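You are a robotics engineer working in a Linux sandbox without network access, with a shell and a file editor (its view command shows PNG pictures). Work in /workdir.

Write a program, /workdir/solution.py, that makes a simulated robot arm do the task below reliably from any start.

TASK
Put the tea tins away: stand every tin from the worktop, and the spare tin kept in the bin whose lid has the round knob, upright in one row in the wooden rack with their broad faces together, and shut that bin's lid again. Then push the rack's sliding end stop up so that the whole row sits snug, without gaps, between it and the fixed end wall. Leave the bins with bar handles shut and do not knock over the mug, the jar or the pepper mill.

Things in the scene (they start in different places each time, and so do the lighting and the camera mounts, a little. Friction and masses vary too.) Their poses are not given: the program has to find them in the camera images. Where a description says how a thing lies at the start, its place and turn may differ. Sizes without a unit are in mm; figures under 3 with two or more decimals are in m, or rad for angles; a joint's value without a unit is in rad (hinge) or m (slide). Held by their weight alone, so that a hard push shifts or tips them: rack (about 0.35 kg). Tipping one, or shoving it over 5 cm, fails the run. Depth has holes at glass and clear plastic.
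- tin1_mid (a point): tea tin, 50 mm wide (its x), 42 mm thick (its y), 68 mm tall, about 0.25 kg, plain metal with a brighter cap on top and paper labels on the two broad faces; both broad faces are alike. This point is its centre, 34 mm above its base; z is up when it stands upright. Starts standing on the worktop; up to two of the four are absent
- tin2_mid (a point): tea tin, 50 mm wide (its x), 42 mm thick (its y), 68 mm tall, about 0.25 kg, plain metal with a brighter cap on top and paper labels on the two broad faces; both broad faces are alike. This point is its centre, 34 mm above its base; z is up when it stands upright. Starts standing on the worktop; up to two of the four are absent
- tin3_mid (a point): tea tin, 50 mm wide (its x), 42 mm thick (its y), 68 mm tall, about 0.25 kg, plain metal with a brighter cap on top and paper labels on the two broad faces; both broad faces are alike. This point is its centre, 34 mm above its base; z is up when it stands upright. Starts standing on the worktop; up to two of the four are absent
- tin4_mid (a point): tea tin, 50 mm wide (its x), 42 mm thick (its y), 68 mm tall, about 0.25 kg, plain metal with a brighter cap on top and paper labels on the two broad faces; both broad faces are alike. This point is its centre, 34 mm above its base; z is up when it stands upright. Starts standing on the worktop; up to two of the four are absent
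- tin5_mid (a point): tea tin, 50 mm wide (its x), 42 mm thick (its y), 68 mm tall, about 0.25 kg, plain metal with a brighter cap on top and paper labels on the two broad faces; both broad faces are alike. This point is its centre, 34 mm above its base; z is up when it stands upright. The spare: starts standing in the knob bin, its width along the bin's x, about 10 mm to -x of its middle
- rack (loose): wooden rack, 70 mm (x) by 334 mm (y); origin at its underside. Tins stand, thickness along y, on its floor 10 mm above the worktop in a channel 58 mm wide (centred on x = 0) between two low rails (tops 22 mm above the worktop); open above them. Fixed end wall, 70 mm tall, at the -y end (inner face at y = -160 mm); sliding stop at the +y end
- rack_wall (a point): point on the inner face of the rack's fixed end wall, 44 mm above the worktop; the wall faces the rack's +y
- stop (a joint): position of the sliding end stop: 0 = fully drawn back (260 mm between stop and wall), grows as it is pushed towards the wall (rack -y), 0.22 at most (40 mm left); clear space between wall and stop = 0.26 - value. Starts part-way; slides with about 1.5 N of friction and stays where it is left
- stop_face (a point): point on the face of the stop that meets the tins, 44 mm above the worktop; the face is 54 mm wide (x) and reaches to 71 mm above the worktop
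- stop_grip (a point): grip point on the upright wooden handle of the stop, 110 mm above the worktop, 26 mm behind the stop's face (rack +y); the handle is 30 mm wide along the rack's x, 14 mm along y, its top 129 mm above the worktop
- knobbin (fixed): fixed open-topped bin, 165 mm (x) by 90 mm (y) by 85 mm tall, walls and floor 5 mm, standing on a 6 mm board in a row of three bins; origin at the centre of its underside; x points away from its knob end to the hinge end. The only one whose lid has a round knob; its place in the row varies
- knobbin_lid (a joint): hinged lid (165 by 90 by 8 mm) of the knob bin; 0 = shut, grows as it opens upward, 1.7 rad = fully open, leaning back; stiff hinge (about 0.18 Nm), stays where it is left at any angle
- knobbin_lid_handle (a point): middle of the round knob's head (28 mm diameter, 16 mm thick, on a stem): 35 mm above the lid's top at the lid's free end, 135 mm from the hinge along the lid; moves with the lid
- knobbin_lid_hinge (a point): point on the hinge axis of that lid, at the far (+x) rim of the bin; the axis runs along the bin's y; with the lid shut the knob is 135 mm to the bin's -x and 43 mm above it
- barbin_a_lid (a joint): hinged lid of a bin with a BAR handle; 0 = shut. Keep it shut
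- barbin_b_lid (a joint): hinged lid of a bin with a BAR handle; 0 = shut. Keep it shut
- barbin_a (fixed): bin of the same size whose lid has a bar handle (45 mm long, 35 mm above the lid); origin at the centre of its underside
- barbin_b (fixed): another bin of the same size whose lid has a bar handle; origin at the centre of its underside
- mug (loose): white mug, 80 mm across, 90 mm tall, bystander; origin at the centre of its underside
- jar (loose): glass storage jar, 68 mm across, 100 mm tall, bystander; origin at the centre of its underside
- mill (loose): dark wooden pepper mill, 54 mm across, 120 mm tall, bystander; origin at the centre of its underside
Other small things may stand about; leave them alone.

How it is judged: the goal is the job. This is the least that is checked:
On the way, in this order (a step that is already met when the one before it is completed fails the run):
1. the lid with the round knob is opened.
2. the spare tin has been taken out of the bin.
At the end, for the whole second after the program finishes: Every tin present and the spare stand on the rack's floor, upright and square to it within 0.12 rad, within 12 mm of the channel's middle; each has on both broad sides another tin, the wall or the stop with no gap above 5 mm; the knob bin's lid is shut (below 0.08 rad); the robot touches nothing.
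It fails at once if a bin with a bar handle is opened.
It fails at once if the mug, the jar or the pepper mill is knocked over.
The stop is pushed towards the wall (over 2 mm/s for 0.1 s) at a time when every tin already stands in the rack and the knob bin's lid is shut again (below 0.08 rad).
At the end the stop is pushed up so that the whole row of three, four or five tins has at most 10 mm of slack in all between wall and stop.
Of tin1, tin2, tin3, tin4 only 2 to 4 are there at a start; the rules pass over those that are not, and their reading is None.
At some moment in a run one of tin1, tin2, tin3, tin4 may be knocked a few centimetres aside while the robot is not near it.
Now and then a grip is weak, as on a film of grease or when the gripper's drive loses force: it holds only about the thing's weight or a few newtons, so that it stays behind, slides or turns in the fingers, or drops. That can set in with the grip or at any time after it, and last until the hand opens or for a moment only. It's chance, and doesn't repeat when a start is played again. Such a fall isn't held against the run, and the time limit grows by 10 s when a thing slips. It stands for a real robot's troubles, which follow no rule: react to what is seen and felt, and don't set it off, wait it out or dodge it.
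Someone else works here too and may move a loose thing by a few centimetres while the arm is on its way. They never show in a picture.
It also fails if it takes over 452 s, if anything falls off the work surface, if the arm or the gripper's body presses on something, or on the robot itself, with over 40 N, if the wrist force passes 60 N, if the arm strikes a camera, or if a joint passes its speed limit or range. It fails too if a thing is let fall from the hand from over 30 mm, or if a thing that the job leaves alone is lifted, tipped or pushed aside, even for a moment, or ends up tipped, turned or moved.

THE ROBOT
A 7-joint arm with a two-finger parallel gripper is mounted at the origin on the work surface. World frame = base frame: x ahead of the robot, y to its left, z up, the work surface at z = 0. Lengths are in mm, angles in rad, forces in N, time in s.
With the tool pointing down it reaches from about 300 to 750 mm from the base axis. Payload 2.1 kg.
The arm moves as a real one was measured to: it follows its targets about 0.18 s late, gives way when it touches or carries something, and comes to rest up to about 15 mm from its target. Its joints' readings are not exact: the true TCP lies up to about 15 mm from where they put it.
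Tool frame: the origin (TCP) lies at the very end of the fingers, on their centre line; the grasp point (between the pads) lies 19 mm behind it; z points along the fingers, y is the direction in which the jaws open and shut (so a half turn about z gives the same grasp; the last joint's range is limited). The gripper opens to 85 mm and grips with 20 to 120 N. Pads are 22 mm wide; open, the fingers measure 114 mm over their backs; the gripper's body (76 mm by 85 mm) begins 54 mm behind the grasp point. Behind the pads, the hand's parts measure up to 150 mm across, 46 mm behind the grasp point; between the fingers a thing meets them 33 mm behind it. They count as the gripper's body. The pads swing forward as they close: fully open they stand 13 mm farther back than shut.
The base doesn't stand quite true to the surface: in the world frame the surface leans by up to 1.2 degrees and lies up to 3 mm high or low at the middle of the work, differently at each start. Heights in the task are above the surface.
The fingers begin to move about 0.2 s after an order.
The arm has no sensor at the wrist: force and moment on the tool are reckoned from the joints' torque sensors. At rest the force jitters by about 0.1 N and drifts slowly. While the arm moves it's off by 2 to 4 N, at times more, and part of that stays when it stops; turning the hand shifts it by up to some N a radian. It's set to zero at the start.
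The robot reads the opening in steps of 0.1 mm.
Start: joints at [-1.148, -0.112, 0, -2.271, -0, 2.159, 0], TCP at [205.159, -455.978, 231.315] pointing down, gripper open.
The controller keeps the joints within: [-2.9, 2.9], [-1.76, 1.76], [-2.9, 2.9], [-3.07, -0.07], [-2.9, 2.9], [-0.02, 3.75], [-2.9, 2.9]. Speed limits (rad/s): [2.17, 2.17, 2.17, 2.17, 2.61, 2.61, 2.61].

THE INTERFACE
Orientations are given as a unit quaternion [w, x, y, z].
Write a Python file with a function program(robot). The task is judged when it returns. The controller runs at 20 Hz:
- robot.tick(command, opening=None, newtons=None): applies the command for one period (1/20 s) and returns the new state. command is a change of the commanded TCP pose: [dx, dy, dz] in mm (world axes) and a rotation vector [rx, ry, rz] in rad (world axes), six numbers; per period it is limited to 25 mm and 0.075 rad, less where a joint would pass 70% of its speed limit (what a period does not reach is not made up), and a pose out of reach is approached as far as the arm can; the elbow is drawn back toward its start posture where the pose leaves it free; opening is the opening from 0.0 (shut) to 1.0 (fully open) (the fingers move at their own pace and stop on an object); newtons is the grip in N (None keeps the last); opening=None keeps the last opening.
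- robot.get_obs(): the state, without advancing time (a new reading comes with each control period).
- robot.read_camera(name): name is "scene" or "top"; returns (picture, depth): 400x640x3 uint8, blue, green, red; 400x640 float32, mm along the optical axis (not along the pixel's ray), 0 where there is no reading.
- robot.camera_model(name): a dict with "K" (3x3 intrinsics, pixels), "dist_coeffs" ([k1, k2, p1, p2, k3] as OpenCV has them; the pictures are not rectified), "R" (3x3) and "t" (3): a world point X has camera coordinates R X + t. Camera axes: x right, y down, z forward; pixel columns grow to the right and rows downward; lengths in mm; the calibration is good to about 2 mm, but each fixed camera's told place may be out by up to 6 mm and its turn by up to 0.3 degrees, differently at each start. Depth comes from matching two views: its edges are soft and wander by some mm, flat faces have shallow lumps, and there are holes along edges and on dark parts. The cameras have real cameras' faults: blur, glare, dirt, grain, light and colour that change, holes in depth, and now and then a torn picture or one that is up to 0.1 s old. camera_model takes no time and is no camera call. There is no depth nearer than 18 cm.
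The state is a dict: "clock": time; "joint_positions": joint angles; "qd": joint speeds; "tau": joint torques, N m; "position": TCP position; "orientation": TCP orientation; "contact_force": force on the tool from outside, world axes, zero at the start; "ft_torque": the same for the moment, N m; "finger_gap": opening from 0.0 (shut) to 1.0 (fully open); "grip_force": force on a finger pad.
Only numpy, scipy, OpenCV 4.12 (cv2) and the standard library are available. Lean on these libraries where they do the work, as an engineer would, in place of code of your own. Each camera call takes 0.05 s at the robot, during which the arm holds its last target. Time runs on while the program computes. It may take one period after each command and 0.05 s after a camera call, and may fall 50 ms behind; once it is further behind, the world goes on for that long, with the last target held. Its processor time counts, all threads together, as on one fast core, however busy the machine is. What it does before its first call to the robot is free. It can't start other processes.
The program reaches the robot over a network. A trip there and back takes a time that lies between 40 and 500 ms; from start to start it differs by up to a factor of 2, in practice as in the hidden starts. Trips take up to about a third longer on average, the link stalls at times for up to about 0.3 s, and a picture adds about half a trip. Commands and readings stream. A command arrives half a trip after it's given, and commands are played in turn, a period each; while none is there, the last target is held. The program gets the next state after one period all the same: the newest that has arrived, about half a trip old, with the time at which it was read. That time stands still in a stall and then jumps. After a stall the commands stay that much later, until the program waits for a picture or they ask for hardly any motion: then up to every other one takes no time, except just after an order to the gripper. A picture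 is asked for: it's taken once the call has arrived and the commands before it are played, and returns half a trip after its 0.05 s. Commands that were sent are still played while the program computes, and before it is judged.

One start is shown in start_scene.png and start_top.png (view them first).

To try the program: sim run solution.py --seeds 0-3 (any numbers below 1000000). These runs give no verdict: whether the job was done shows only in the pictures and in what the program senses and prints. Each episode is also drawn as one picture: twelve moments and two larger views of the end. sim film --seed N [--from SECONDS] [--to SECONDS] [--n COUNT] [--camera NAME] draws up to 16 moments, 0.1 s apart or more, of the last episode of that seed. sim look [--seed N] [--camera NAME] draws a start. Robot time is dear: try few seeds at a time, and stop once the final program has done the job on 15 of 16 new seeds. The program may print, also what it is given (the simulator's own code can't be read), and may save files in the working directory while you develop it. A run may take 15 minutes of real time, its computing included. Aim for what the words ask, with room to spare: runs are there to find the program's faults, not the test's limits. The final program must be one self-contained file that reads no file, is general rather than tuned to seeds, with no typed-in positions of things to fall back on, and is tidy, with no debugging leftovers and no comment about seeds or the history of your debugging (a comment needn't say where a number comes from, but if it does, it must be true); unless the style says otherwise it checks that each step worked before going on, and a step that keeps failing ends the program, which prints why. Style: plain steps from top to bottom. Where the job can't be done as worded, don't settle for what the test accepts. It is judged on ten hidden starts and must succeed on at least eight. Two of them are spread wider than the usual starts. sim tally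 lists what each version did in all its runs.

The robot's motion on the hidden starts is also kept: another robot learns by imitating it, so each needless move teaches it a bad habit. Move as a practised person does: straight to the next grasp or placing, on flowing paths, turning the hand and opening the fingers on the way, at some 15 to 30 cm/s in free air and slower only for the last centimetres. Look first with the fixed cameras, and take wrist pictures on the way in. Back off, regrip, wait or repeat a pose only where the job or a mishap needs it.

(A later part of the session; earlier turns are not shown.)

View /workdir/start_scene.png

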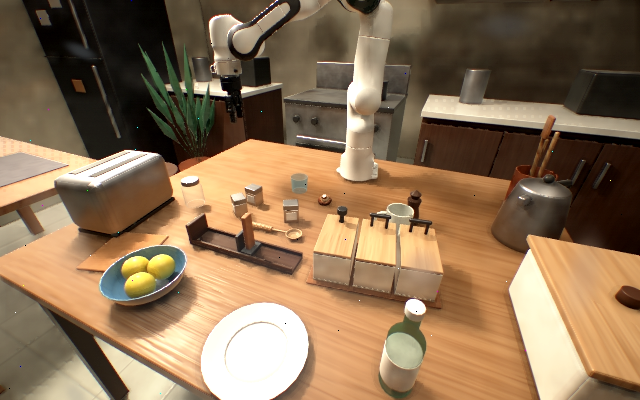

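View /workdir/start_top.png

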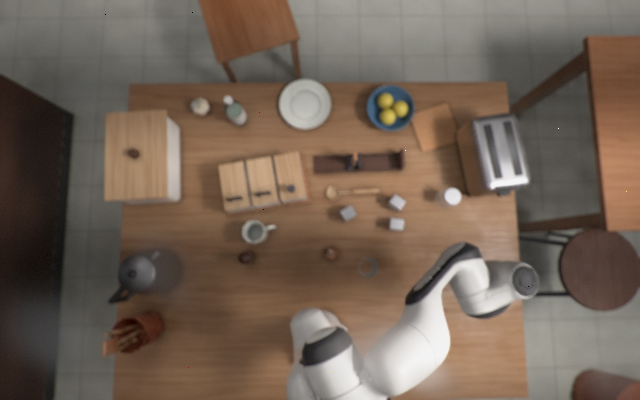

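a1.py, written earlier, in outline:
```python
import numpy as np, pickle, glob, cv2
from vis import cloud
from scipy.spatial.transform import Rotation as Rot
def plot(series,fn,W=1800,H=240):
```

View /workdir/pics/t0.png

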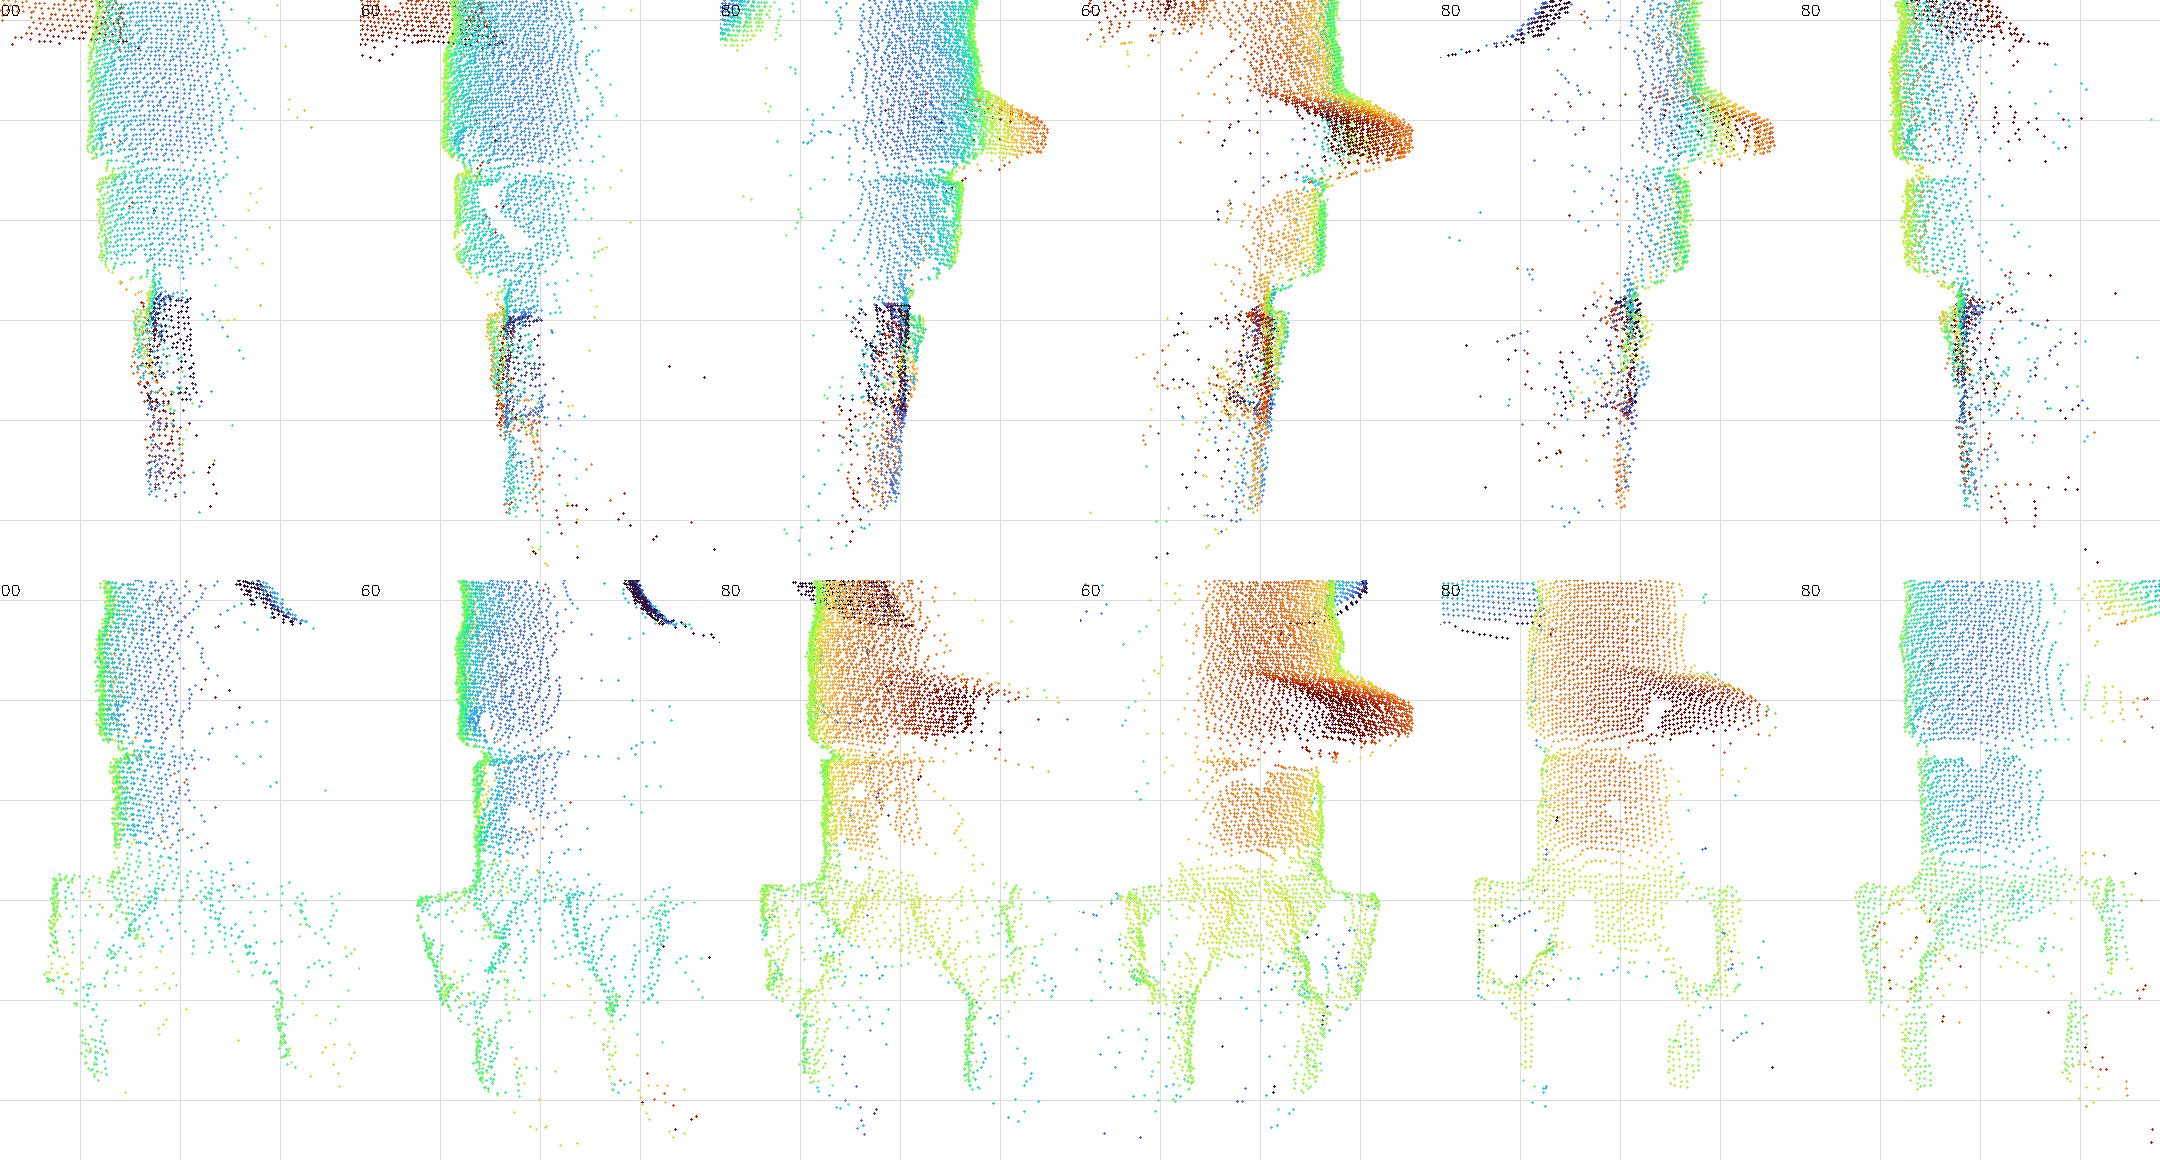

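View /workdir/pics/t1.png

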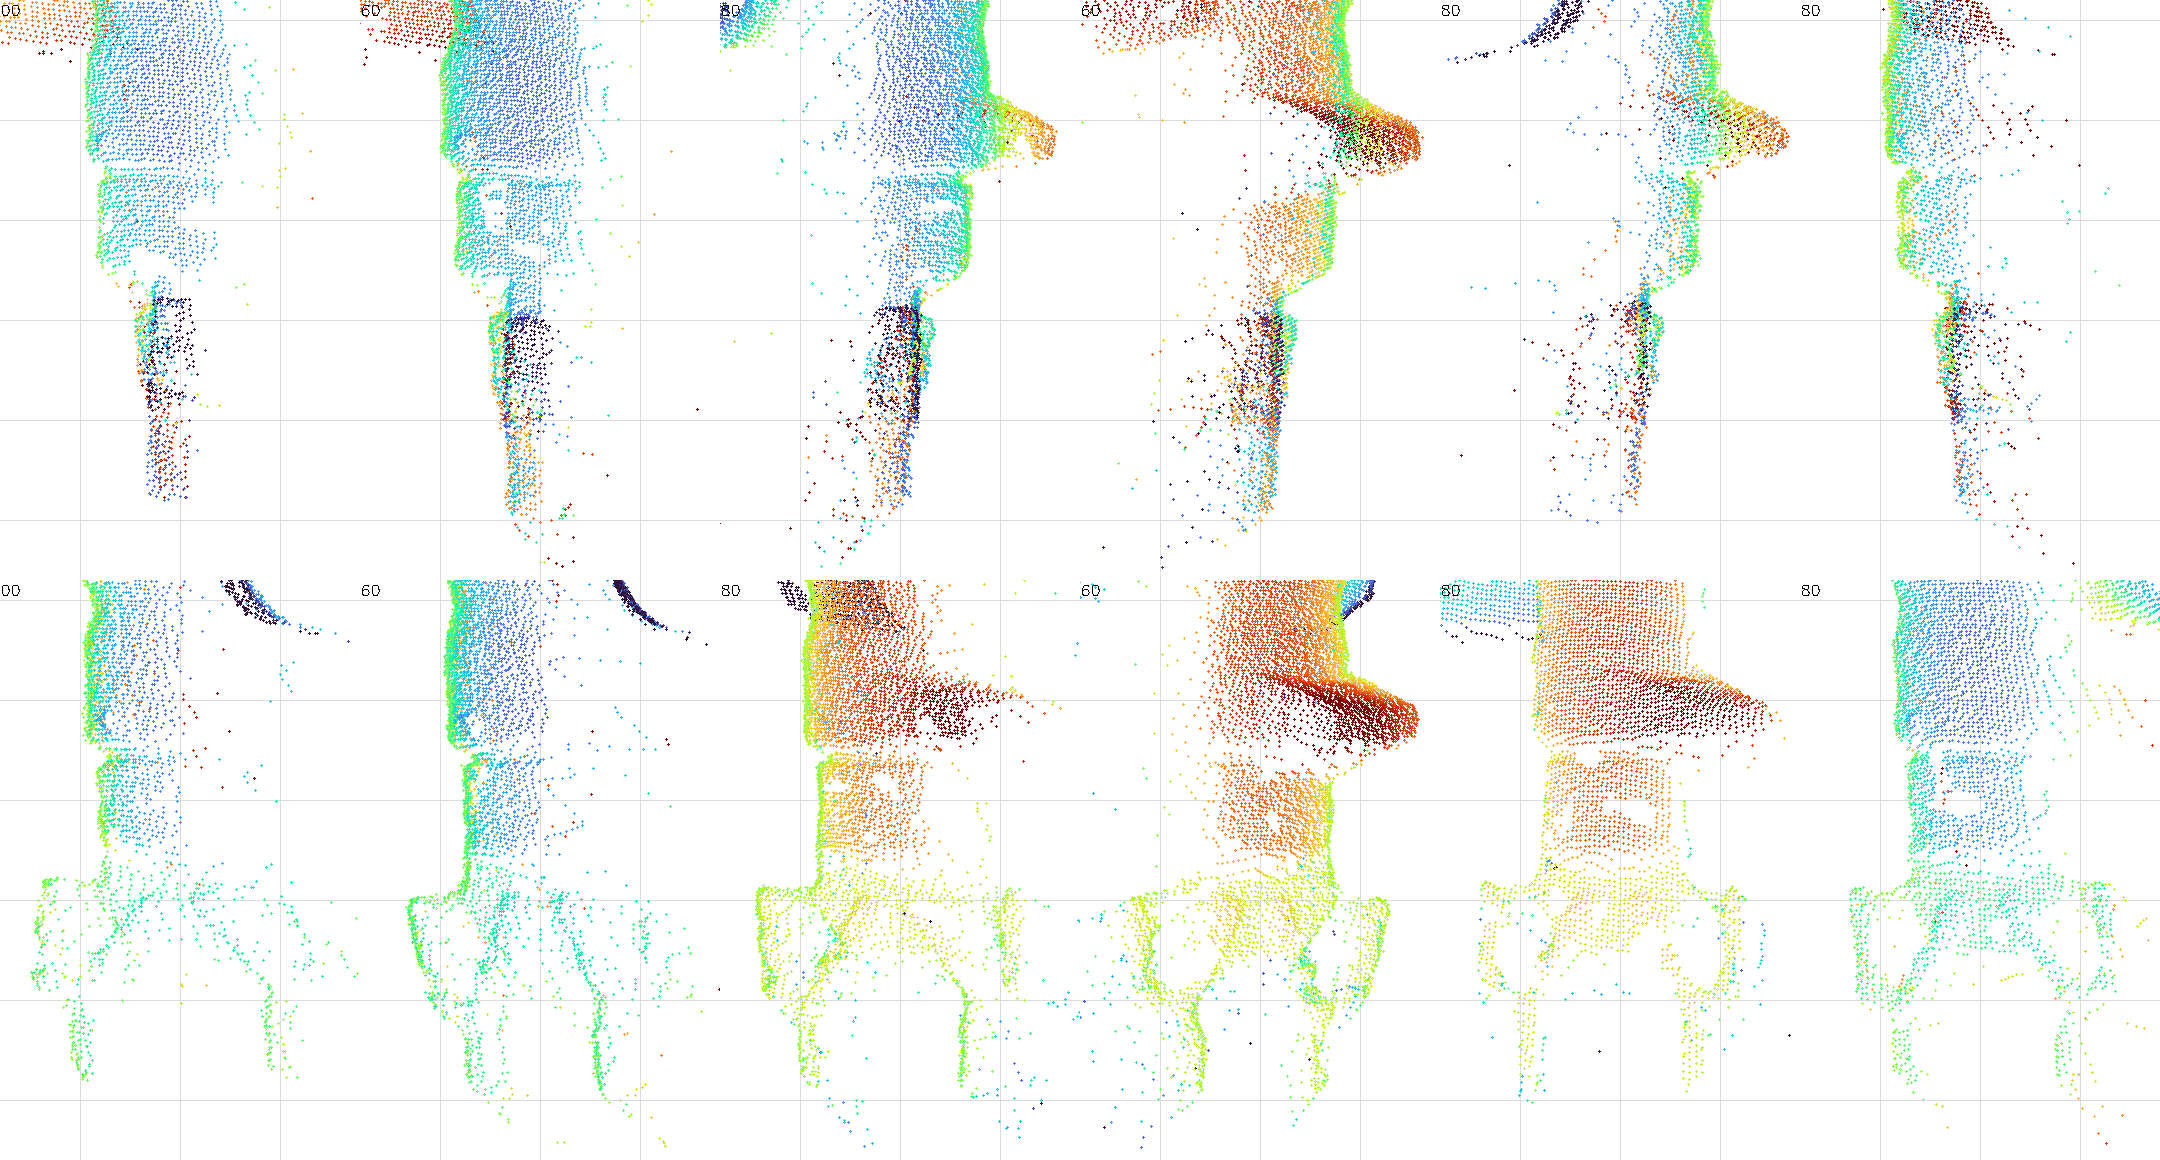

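```bash
cd /workdir; cat > a3.py <<'E'
from a1 import *
DH=[(0,333,0),(0,0,-1),(0,316,1),(82.5,0,1),(-82.5,384,-1),(0,0,1),(88,0,1)]
def fk(q,L=0):
    T=np.eye(4);Z=[];O=[]
    for (a,d,s),t in zip(DH,q):
        ca,sa=(1,0) if s==0 else (0,s);c,n=np.cos(t),np.sin(t)
        T=T@np.array([[c,-n,0,a],[n*ca,c*ca,-sa,-d*sa],[n*sa,c*sa,ca,d*ca],[0,0,0,1]]);Z.append(T[:3,2]);O.append(T[:3,3])
    p=T[:3,3]+T[:3,2]*L;Z=np.array(Z)
    return p,T[:3,:3],np.vstack([np.cross(Z,p-np.array(O)).T,Z.T])
if __name__=='__main__':
  for f in sorted(glob.glob('d/e1*')):
    D=pickle.load(open(f,'rb'));L=D['log']
    for i in (0,200,400):
        o=L[i][2];p,R,J=fk(o['joint_positions']);print(R.T@(o['position']-p),(Rot.from_matrix(R).inv()*rot(o)).as_rotvec())
    ck=np.array([l[2]['clock'] for l in L]);print(np.diff(ck)[:130]); 
    print([ (round(L[n-1][2]['clock'],2),round(o['clock'],2),[round(L[n+k][2]['clock'],2) for k in range(8)]) for a,b,o,n in D['pics'][:3]])
E
python3 a3.py
```

```text
[ -0.   -0.  280.4] [ 0. -0. -0.]
[ -0.   -0.  280.4] [ 0. -0.  0.]
[  0.   -0.  280.4] [ 0.  0. -0.]
[0.05 0.05 0.05 0.05 0.05 0.05 0.05 0.05 0.05 0.05 0.05 0.05 0.05 0.05 0.05 0.05 0.05 0.05 0.05 0.05 0.05 0.05 0.05 0.05 0.05 0.05 0.05 0.05 0.05 0.05 0.05 0.05 0.05 0.05 0.05 0.05 0.05 0.05 0.05
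 0.05 0.05 0.05 0.05 0.05 0.05 0.05 0.05 0.05 0.05 0.05 0.05 0.05 0.05 0.05 0.05 0.05 0.05 0.05 0.05 0.05 0.05 0.05 0.05 0.05 0.91 0.05 0.05 0.05 0.05 0.05 0.05 0.05 0.05 0.05 0.05 0.05 0.05 0.05
 0.05 0.05 0.05 0.05 0.05 0.05 0.05 0.05 0.05 0.05 0.05 0.05 0.05 0.05 0.05 0.05 0.05 0.05 0.05 0.05 0.05 0.05 0.05 0.05 0.05 0.05 0.05 0.05 0.05 0.05 0.92 0.05 0.05 0.05 0.05 0.05 0.05 0.05 0.05
 0.05 0.05 0.05 0.05 0.05 0.05 0.05 0.05 0.05 0.05 0.05 0.05 0.05]
[(3.98, 4.84, [4.89, 4.94, 4.99, 5.04, 5.09, 5.14, 5.19, 5.24]), (7.04, 7.91, [7.96, 8.01, 8.06, 8.11, 8.16, 8.21, 8.26, 8.31]), (10.11, 10.97, [11.02, 11.07, 11.12, 11.17, 11.22, 11.27, 11.32, 11.37])]
[  0.   -0.  280.4] [ 0.  0. -0.]
[ -0.   -0.  280.4] [ 0. -0.  0.]
[  0.   -0.  280.4] [ 0.  0. -0.]
[0.05 0.05 0.05 0.05 0.05 0.05 0.05 0.05 0.05 0.05 0.05 0.05 0.05 0.05 0.05 0.05 0.05 0.05 0.05 0.05 0.05 0.05 0.05 0.05 0.05 0.05 0.05 0.05 0.05 0.05 0.05 0.05 0.05 0.05 0.05 0.05 0.05 0.05 0.05
 0.05 0.05 0.05 0.05 0.05 0.05 0.05 0.05 0.05 0.05 0.05 0.05 0.05 0.05 0.05 0.05 0.05 0.05 0.05 0.05 0.05 0.05 0.05 0.05 0.05 0.88 0.05 0.05 0.05 0.05 0.05 0.05 0.05 0.05 0.05 0.05 0.05 0.05 0.05
 0.05 0.05 0.05 0.05 0.05 0.05 0.05 0.05 0.05 0.05 0.05 0.05 0.05 0.05 0.05 0.05 0.05 0.05 0.05 0.05 0.05 0.05 0.05 0.05 0.05 0.05 0.05 0.05 0.05 0.05 0.88 0.05 0.05 0.05 0.05 0.05 0.05 0.05 0.05
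 0.05 0.05 0.05 0.05 0.05 0.05 0.05 0.05 0.05 0.05 0.05 0.05 0.05]
[(3.95, 4.78, [4.83, 4.88, 4.92, 4.97, 5.03, 5.08, 5.12, 5.17]), (6.97, 7.8, [7.85, 7.9, 7.95, 8.0, 8.05, 8.1, 8.15, 8.2]), (10.0, 10.82, [10.88, 10.93, 10.97, 11.03, 11.07, 11.12, 11.18, 11.22])]
```

```bash
cd /workdir; cat > a4.py <<'E'
from a3 import *
from scipy.optimize import least_squares
from scipy.signal import savgol_filter
np.set_printoptions(precision=4)
D=pickle.load(open(sorted(glob.glob('d/e1*'))[0],'rb'));L=D['log']
P=np.array([l[0] for l in L]);Rc=Rot.from_quat([l[1] for l in L])
q=np.array([l[2]['joint_positions'] for l in L]);qd=np.array([l[2]['qd'] for l in L])
q0=np.array([-1.148,-0.112,0,-2.271,0,2.159,0])
def ik(al):
    qc=q0.copy();out=[]
    for p,R in zip(P,Rc):
        for it in range(3):
            pp,RR,J=fk(qc,280.4);J[:3]/=1000
            e=np.r_[(p-pp)/1000,Rot.from_matrix(R.as_matrix()@RR.T).as_rotvec()];Ji=np.linalg.pinv(J)
            qc=qc+Ji@e+((np.eye(7)-Ji@J)@(q0-qc)*al if it==0 else 0)
        out.append(qc)
    return np.array(out)
ns=[n-1 for *_,n in D['pics']]
for al in (0.005,0.01,0.02,0.05,0.1,.3):
    qc=ik(al);print(al,np.abs(qc-q)[ns].mean(0))
qc=ik(.05);print((qc-q)[ns])
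t=np.arange(len(L))*.05
dl=7
e=qc[:-dl]-q[dl:]
plot([('j%d'%j,t[:-dl],np.c_[np.clip(e[:,j],-.06,.06),np.clip(qd[dl:,j]*.18,-.06,.06)]) for j in range(7)],'pics/p.png',H=190)
E
python3 a4.py
```

View /workdir/pics/p.png

```text
0.005 [0.4963 0.0552 0.5297 0.0248 0.1727 0.0223 0.1049]
0.01 [0.4533 0.0479 0.4818 0.0245 0.1538 0.0201 0.0929]
0.02 [0.4295 0.0447 0.4544 0.0241 0.1431 0.018  0.0865]
0.05 [0.4166 0.0428 0.4383 0.0237 0.1359 0.0169 0.0825]
0.1 [0.4143 0.0428 0.4352 0.0236 0.1346 0.0169 0.082 ]
0.3 [0.4151 0.0432 0.4359 0.0235 0.1351 0.017  0.0824]
[[-0.1556 -0.0013  0.158  -0.0103  0.0417  0.0229 -0.0168]
 [-0.3823 -0.0168  0.3853  0.0105  0.1042  0.0065 -0.0621]
 [-0.1922  0.0286  0.2071  0.0262 -0.0885 -0.0205  0.067 ]
 [-0.2263  0.0065  0.2408 -0.0076 -0.0881 -0.0078  0.069 ]
 [-0.4629 -0.0087  0.4707 -0.031  -0.0588 -0.0002  0.0156]
 [-0.5627  0.0739  0.5917  0.0271 -0.1555 -0.0291  0.0779]
 [-0.3126  0.0741  0.4398  0.0409 -0.2571 -0.0441  0.1028]
 [-0.6417 -0.0519  0.6364 -0.0342  0.1526  0.0178 -0.1464]
 [-0.8131 -0.1236  0.8152 -0.0258  0.2762 -0.0034 -0.1851]]
```

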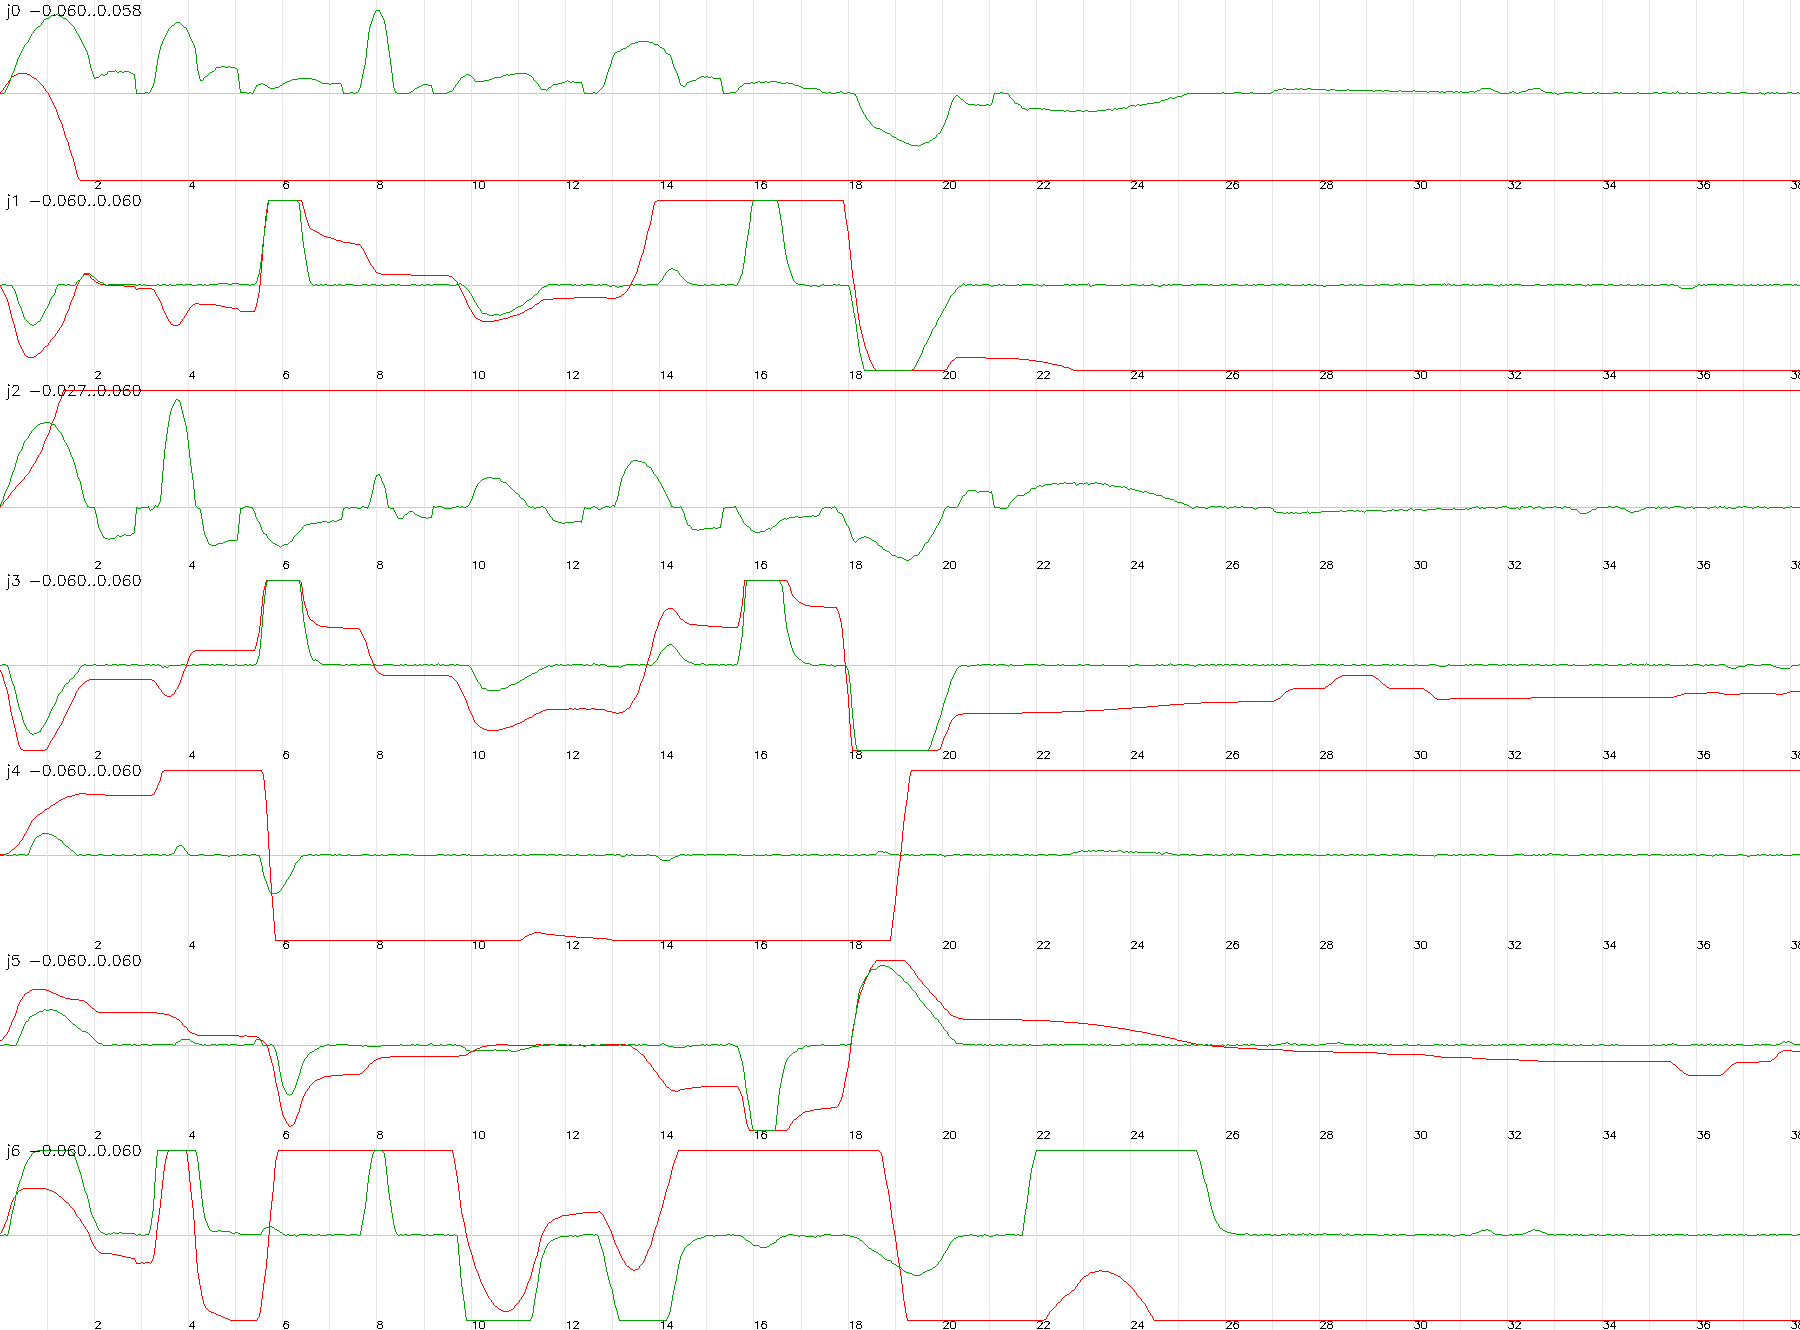

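```bash
cd /workdir; cat > a4.py <<'E'
from a3 import *
from scipy.optimize import least_squares
np.set_printoptions(precision=4)
D=pickle.load(open(sorted(glob.glob('d/e1*'))[0],'rb'));L=D['log']
P=np.array([l[0] for l in L]);Rc=Rot.from_quat([l[1] for l in L]).as_matrix()
q=np.array([l[2]['joint_positions'] for l in L]);qd=np.array([l[2]['qd'] for l in L])
q0=np.array([-1.148,-0.112,0,-2.271,0,2.159,0])
def ik(al,W):
    qc=q0.copy();out=[]
    for p,R in zip(P,Rc):
        for it in range(2):
            pp,RR,J=fk(qc,280.4);J[:3]/=1000
            e=np.r_[(p-pp)/1000,Rot.from_matrix(R@RR.T).as_rotvec()];Ji=np.linalg.pinv(J)
            qc=qc+Ji@e+((np.eye(7)-Ji@J)@(W*(q0-qc))*al if it==0 else 0)
        out.append(qc)
    return np.array(out)
ns=[n-1 for *_,n in D['pics']]
best=None
for W in ([0,0,1,0,0,0,0],[0,1,1,1,1,1,0],[0,1,1,1,0,0,0],[0,1,1,1,1,1,1]):
  for al in (0.03,0.05,0.06,0.08,0.1):
    qc=ik(al,np.array(W));s=np.abs(qc-q)[ns].mean(0);print(W,al,s)
    if best is None or s[2]<best[0]: best=(s[2],qc)
qc=best[1];print((qc-q)[ns])
t=np.arange(len(L))*.05
dl=7
e=qc[:-dl]-q[dl:]
plot([('j%d'%j,t[:-dl],np.c_[np.clip(e[:,j],-.06,.06),np.clip(qd[dl:,j]*.18,-.06,.06)]) for j in range(7)],'pics/p.png',H=190)
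E
python3 a4.py
```

View /workdir/pics/p.png

```text
[0, 0, 1, 0, 0, 0, 0] 0.03 [0.0107 0.0195 0.0105 0.0235 0.0088 0.0163 0.022 ]
[0, 0, 1, 0, 0, 0, 0] 0.05 [0.065  0.0198 0.0658 0.0235 0.0128 0.0163 0.0262]
[0, 0, 1, 0, 0, 0, 0] 0.06 [0.0818 0.0199 0.0832 0.0235 0.0168 0.0163 0.0278]
[0, 0, 1, 0, 0, 0, 0] 0.08 [0.1033 0.02   0.1053 0.0235 0.0215 0.0163 0.0311]
[0, 0, 1, 0, 0, 0, 0] 0.1 [0.1158 0.0201 0.1181 0.0235 0.0241 0.0163 0.0332]
[0, 1, 1, 1, 1, 1, 0] 0.03 [0.0171 0.0195 0.0161 0.0235 0.0067 0.0162 0.0226]
[0, 1, 1, 1, 1, 1, 0] 0.05 [0.0723 0.0199 0.0735 0.0235 0.015  0.0163 0.0267]
[0, 1, 1, 1, 1, 1, 0] 0.06 [0.0877 0.0199 0.0895 0.0235 0.0184 0.0163 0.0287]
[0, 1, 1, 1, 1, 1, 0] 0.08 [0.1074 0.02   0.1096 0.0235 0.0225 0.0163 0.0319]
[0, 1, 1, 1, 1, 1, 0] 0.1 [0.1187 0.0201 0.1211 0.0235 0.0248 0.0163 0.0338]
[0, 1, 1, 1, 0, 0, 0] 0.03 [0.0114 0.0195 0.0106 0.0235 0.0073 0.0162 0.0222]
[0, 1, 1, 1, 0, 0, 0] 0.05 [0.0676 0.0198 0.0686 0.0235 0.0137 0.0163 0.0263]
[0, 1, 1, 1, 0, 0, 0] 0.06 [0.0838 0.0199 0.0854 0.0235 0.0174 0.0163 0.0281]
[0, 1, 1, 1, 0, 0, 0] 0.08 [0.1046 0.02   0.1067 0.0235 0.0219 0.0163 0.0314]
[0, 1, 1, 1, 0, 0, 0] 0.1 [0.1167 0.0201 0.119  0.0235 0.0244 0.0163 0.0334]
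[0, 1, 1, 1, 1, 1, 1] 0.03 [0.088  0.0192 0.0906 0.0235 0.0209 0.0157 0.0235]
[0, 1, 1, 1, 1, 1, 1] 0.05 [0.1287 0.0197 0.1333 0.0234 0.0321 0.0159 0.0325]
[0, 1, 1, 1, 1, 1, 1] 0.06 [0.1408 0.02   0.1459 0.0234 0.0358 0.016  0.0359]
[0, 1, 1, 1, 1, 1, 1] 0.08 [0.156  0.0203 0.1618 0.0234 0.0408 0.0161 0.0402]
[0, 1, 1, 1, 1, 1, 1] 0.1 [0.1672 0.0207 0.1727 0.0234 0.0443 0.0162 0.0427]
[[ 0.0179  0.0081 -0.016  -0.011  -0.0042  0.0252  0.0175]
 [ 0.006   0.0179 -0.0031  0.0082 -0.0029  0.0149  0.0178]
 [-0.0117  0.0173  0.0146  0.0253 -0.0212 -0.0171  0.0221]
 [-0.0077 -0.0064  0.0097 -0.0086 -0.0131 -0.0041  0.0185]
 [-0.0001 -0.0275 -0.0025 -0.0316  0.0059  0.002  -0.0303]
 [ 0.0044  0.0179 -0.0045  0.024  -0.005  -0.0174 -0.0259]
 [-0.0017  0.0224  0.0052  0.0342 -0.0121 -0.0191 -0.0224]
 [-0.0334 -0.0293  0.027  -0.0357  0.0011  0.0232 -0.0332]
 [ 0.0138 -0.0288 -0.0119 -0.0331  0.0138  0.0233  0.0107]]
```

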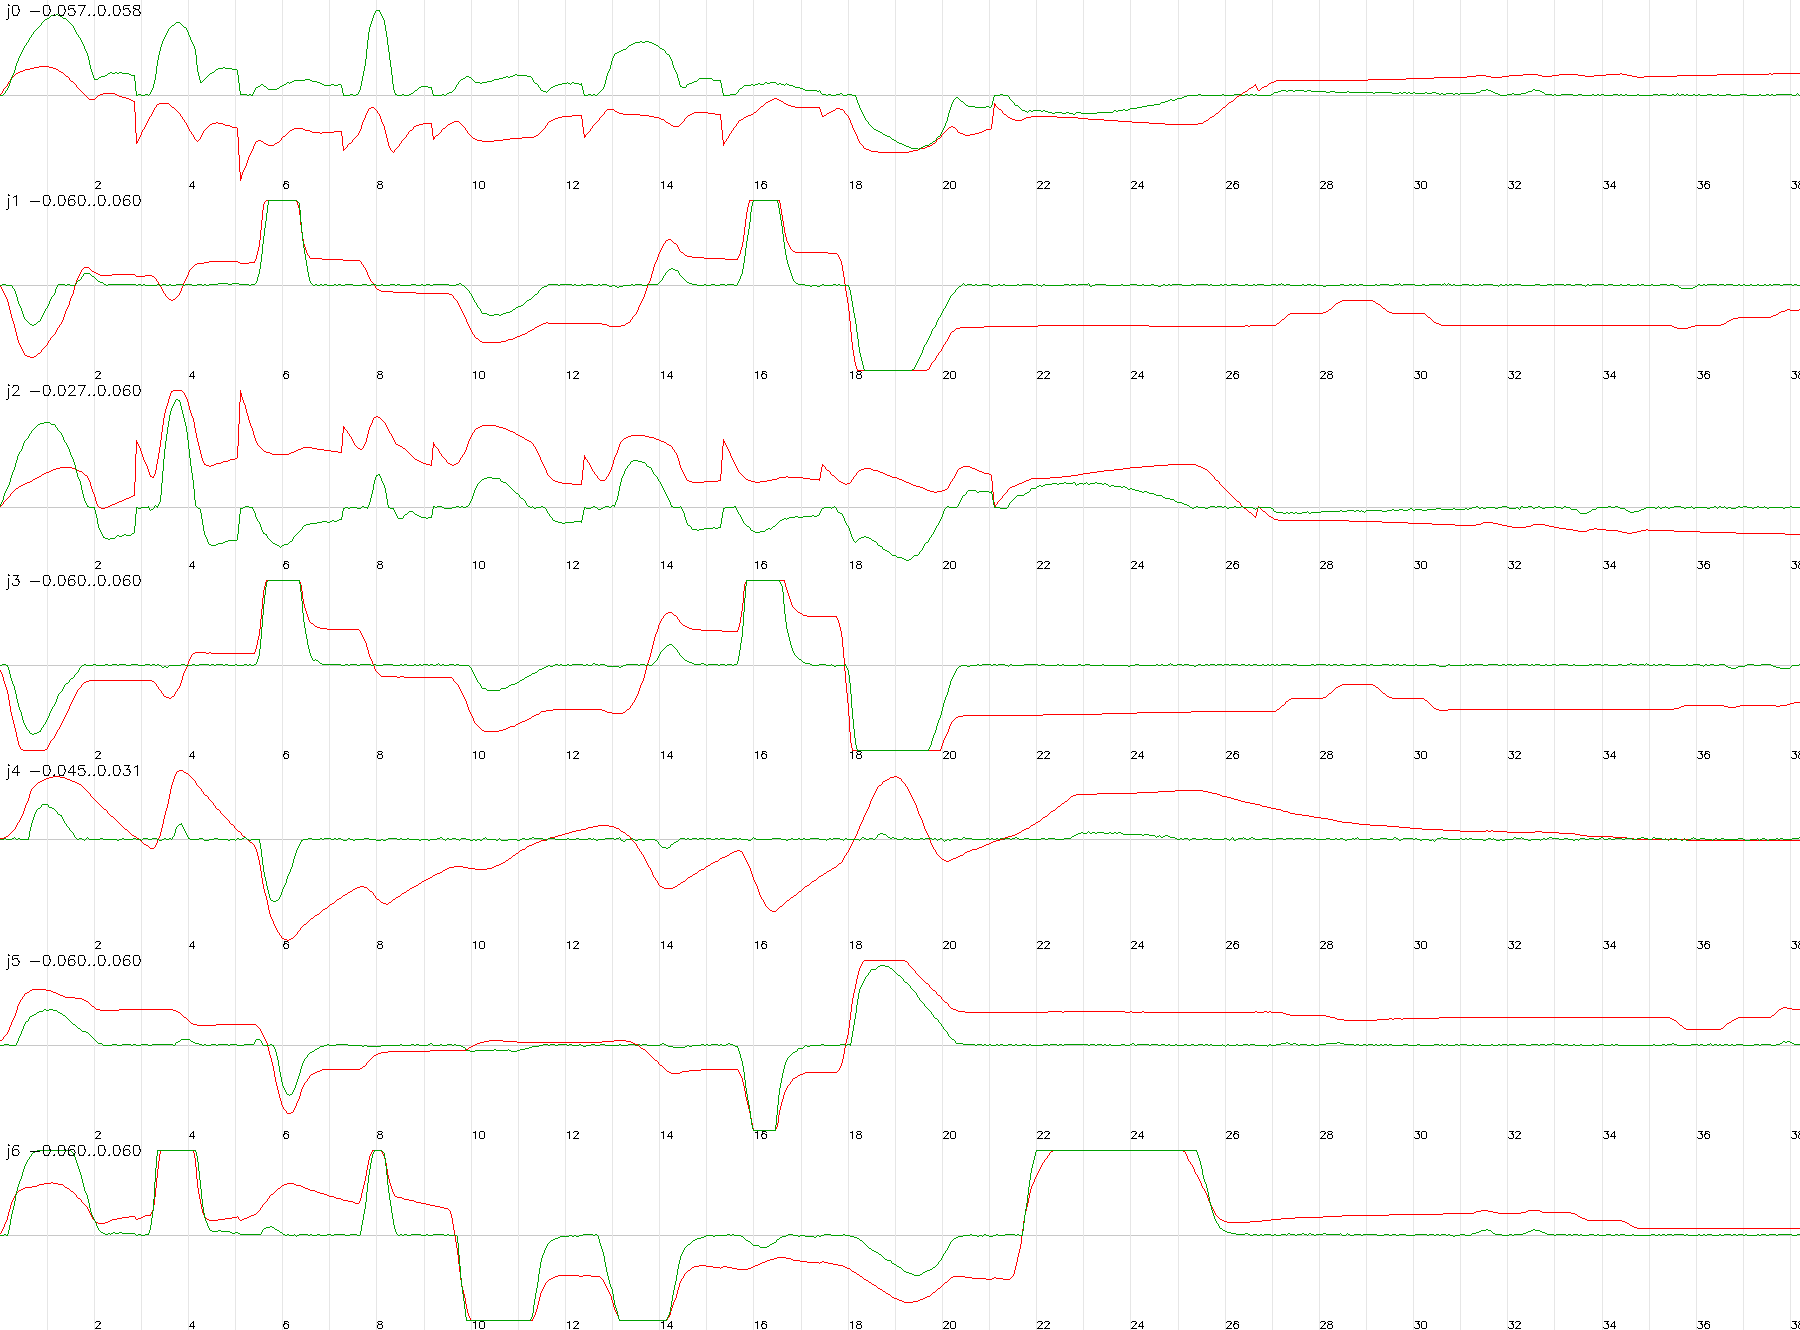

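```bash
cd /workdir; cat > a5.py <<'E'
from a3 import *
from scipy.optimize import least_squares
np.set_printoptions(precision=3)
D=pickle.load(open(sorted(glob.glob('d/e1*'))[0],'rb'));L=D['log']
P=np.array([l[0] for l in L]);Rc=Rot.from_quat([l[1] for l in L]).as_matrix()
q=np.array([l[2]['joint_positions'] for l in L]);qd=np.array([l[2]['qd'] for l in L])
q0=np.array([-1.148,-0.112,0,-2.271,0,2.159,0])
def ik(al,W):
    qc=q0.copy();out=[]
    for p,R in zip(P,Rc):
        for it in range(2):
            pp,RR,J=fk(qc,280.4);J[:3]/=1000
            e=np.r_[(p-pp)/1000,Rot.from_matrix(R@RR.T).as_rotvec()];Ji=np.linalg.pinv(J)
            qc=qc+Ji@e+((np.eye(7)-Ji@J)@(W*(q0-qc))*al if it==0 else 0)
        out.append(qc)
    return np.array(out)
qc=ik(.032,np.array([0,0,1,0,0,0,0]))
dl=8
e=qc[:-dl]-q[dl:];v=qd[dl:];t=np.arange(len(e))*.05
Kq=np.diag([40,30,50,25,35,25,10]);Dq=np.diag([4,6,5,5,3,2,1]);Dx=np.diag([37,37,37,2,2,2])
for kx in (400,750):
  Kx=np.diag([kx,kx,kx,15,15,15]);T=[]
  for i in range(len(e)):
    J=fk(q[i+dl],107)[2];J[:3]/=1000
    T.append((Kq+J.T@Kx@J)@e[i]-(Dq+J.T@Dx@J)@v[i])
  T=np.array(T)
  for j in range(7):
    print(kx,j,[(round(np.median(T[m,j]),2),round(T[m,j].std(),2),m.sum()) for m in ((v[:,j]>.007)&(v[:,j]<.08),(v[:,j]<-.007)&(v[:,j]>-.08)) if m.any()])
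  if kx==400: plot([('j%d'%j,t,np.c_[np.clip(T[:,j],-3,3),np.clip(v[:,j]*10,-2,2)]) for j in range(7)],'pics/p.png',H=190)
E
python3 a5.py
```

View /workdir/pics/p.png

```text
400 0 [(np.float64(-0.17), np.float64(1.03), np.int64(262)), (np.float64(0.28), np.float64(0.54), np.int64(96))]
400 1 [(np.float64(0.98), np.float64(0.27), np.int64(33)), (np.float64(-1.24), np.float64(0.31), np.int64(37))]
400 2 [(np.float64(0.79), np.float64(1.06), np.int64(128)), (np.float64(0.69), np.float64(0.73), np.int64(204))]
400 3 [(np.float64(0.77), np.float64(0.27), np.int64(28)), (np.float64(-1.43), np.float64(0.25), np.int64(49))]
400 4 [(np.float64(0.35), np.float64(0.33), np.int64(63)), (np.float64(-0.75), np.float64(0.36), np.int64(13))]
400 5 [(np.float64(0.49), np.float64(0.09), np.int64(38)), (np.float64(-0.35), np.float64(0.16), np.int64(56))]
400 6 [(np.float64(0.35), np.float64(0.07), np.int64(64)), (np.float64(-0.67), np.float64(0.08), np.int64(55))]
750 0 [(np.float64(-0.2), np.float64(1.03), np.int64(262)), (np.float64(0.35), np.float64(0.79), np.int64(96))]
750 1 [(np.float64(1.66), np.float64(0.52), np.int64(33)), (np.float64(-1.42), np.float64(0.35), np.int64(37))]
750 2 [(np.float64(0.88), np.float64(0.95), np.int64(128)), (np.float64(0.55), np.float64(0.64), np.int64(204))]
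750 3 [(np.float64(1.05), np.float64(0.37), np.int64(28)), (np.float64(-2.3), np.float64(0.34), np.int64(49))]
750 4 [(np.float64(0.36), np.float64(0.33), np.int64(63)), (np.float64(-0.74), np.float64(0.36), np.int64(13))]
750 5 [(np.float64(0.26), np.float64(0.13), np.int64(38)), (np.float64(-0.53), np.float64(0.21), np.int64(56))]
750 6 [(np.float64(0.35), np.float64(0.07), np.int64(64)), (np.float64(-0.67), np.float64(0.08), np.int64(55))]
```

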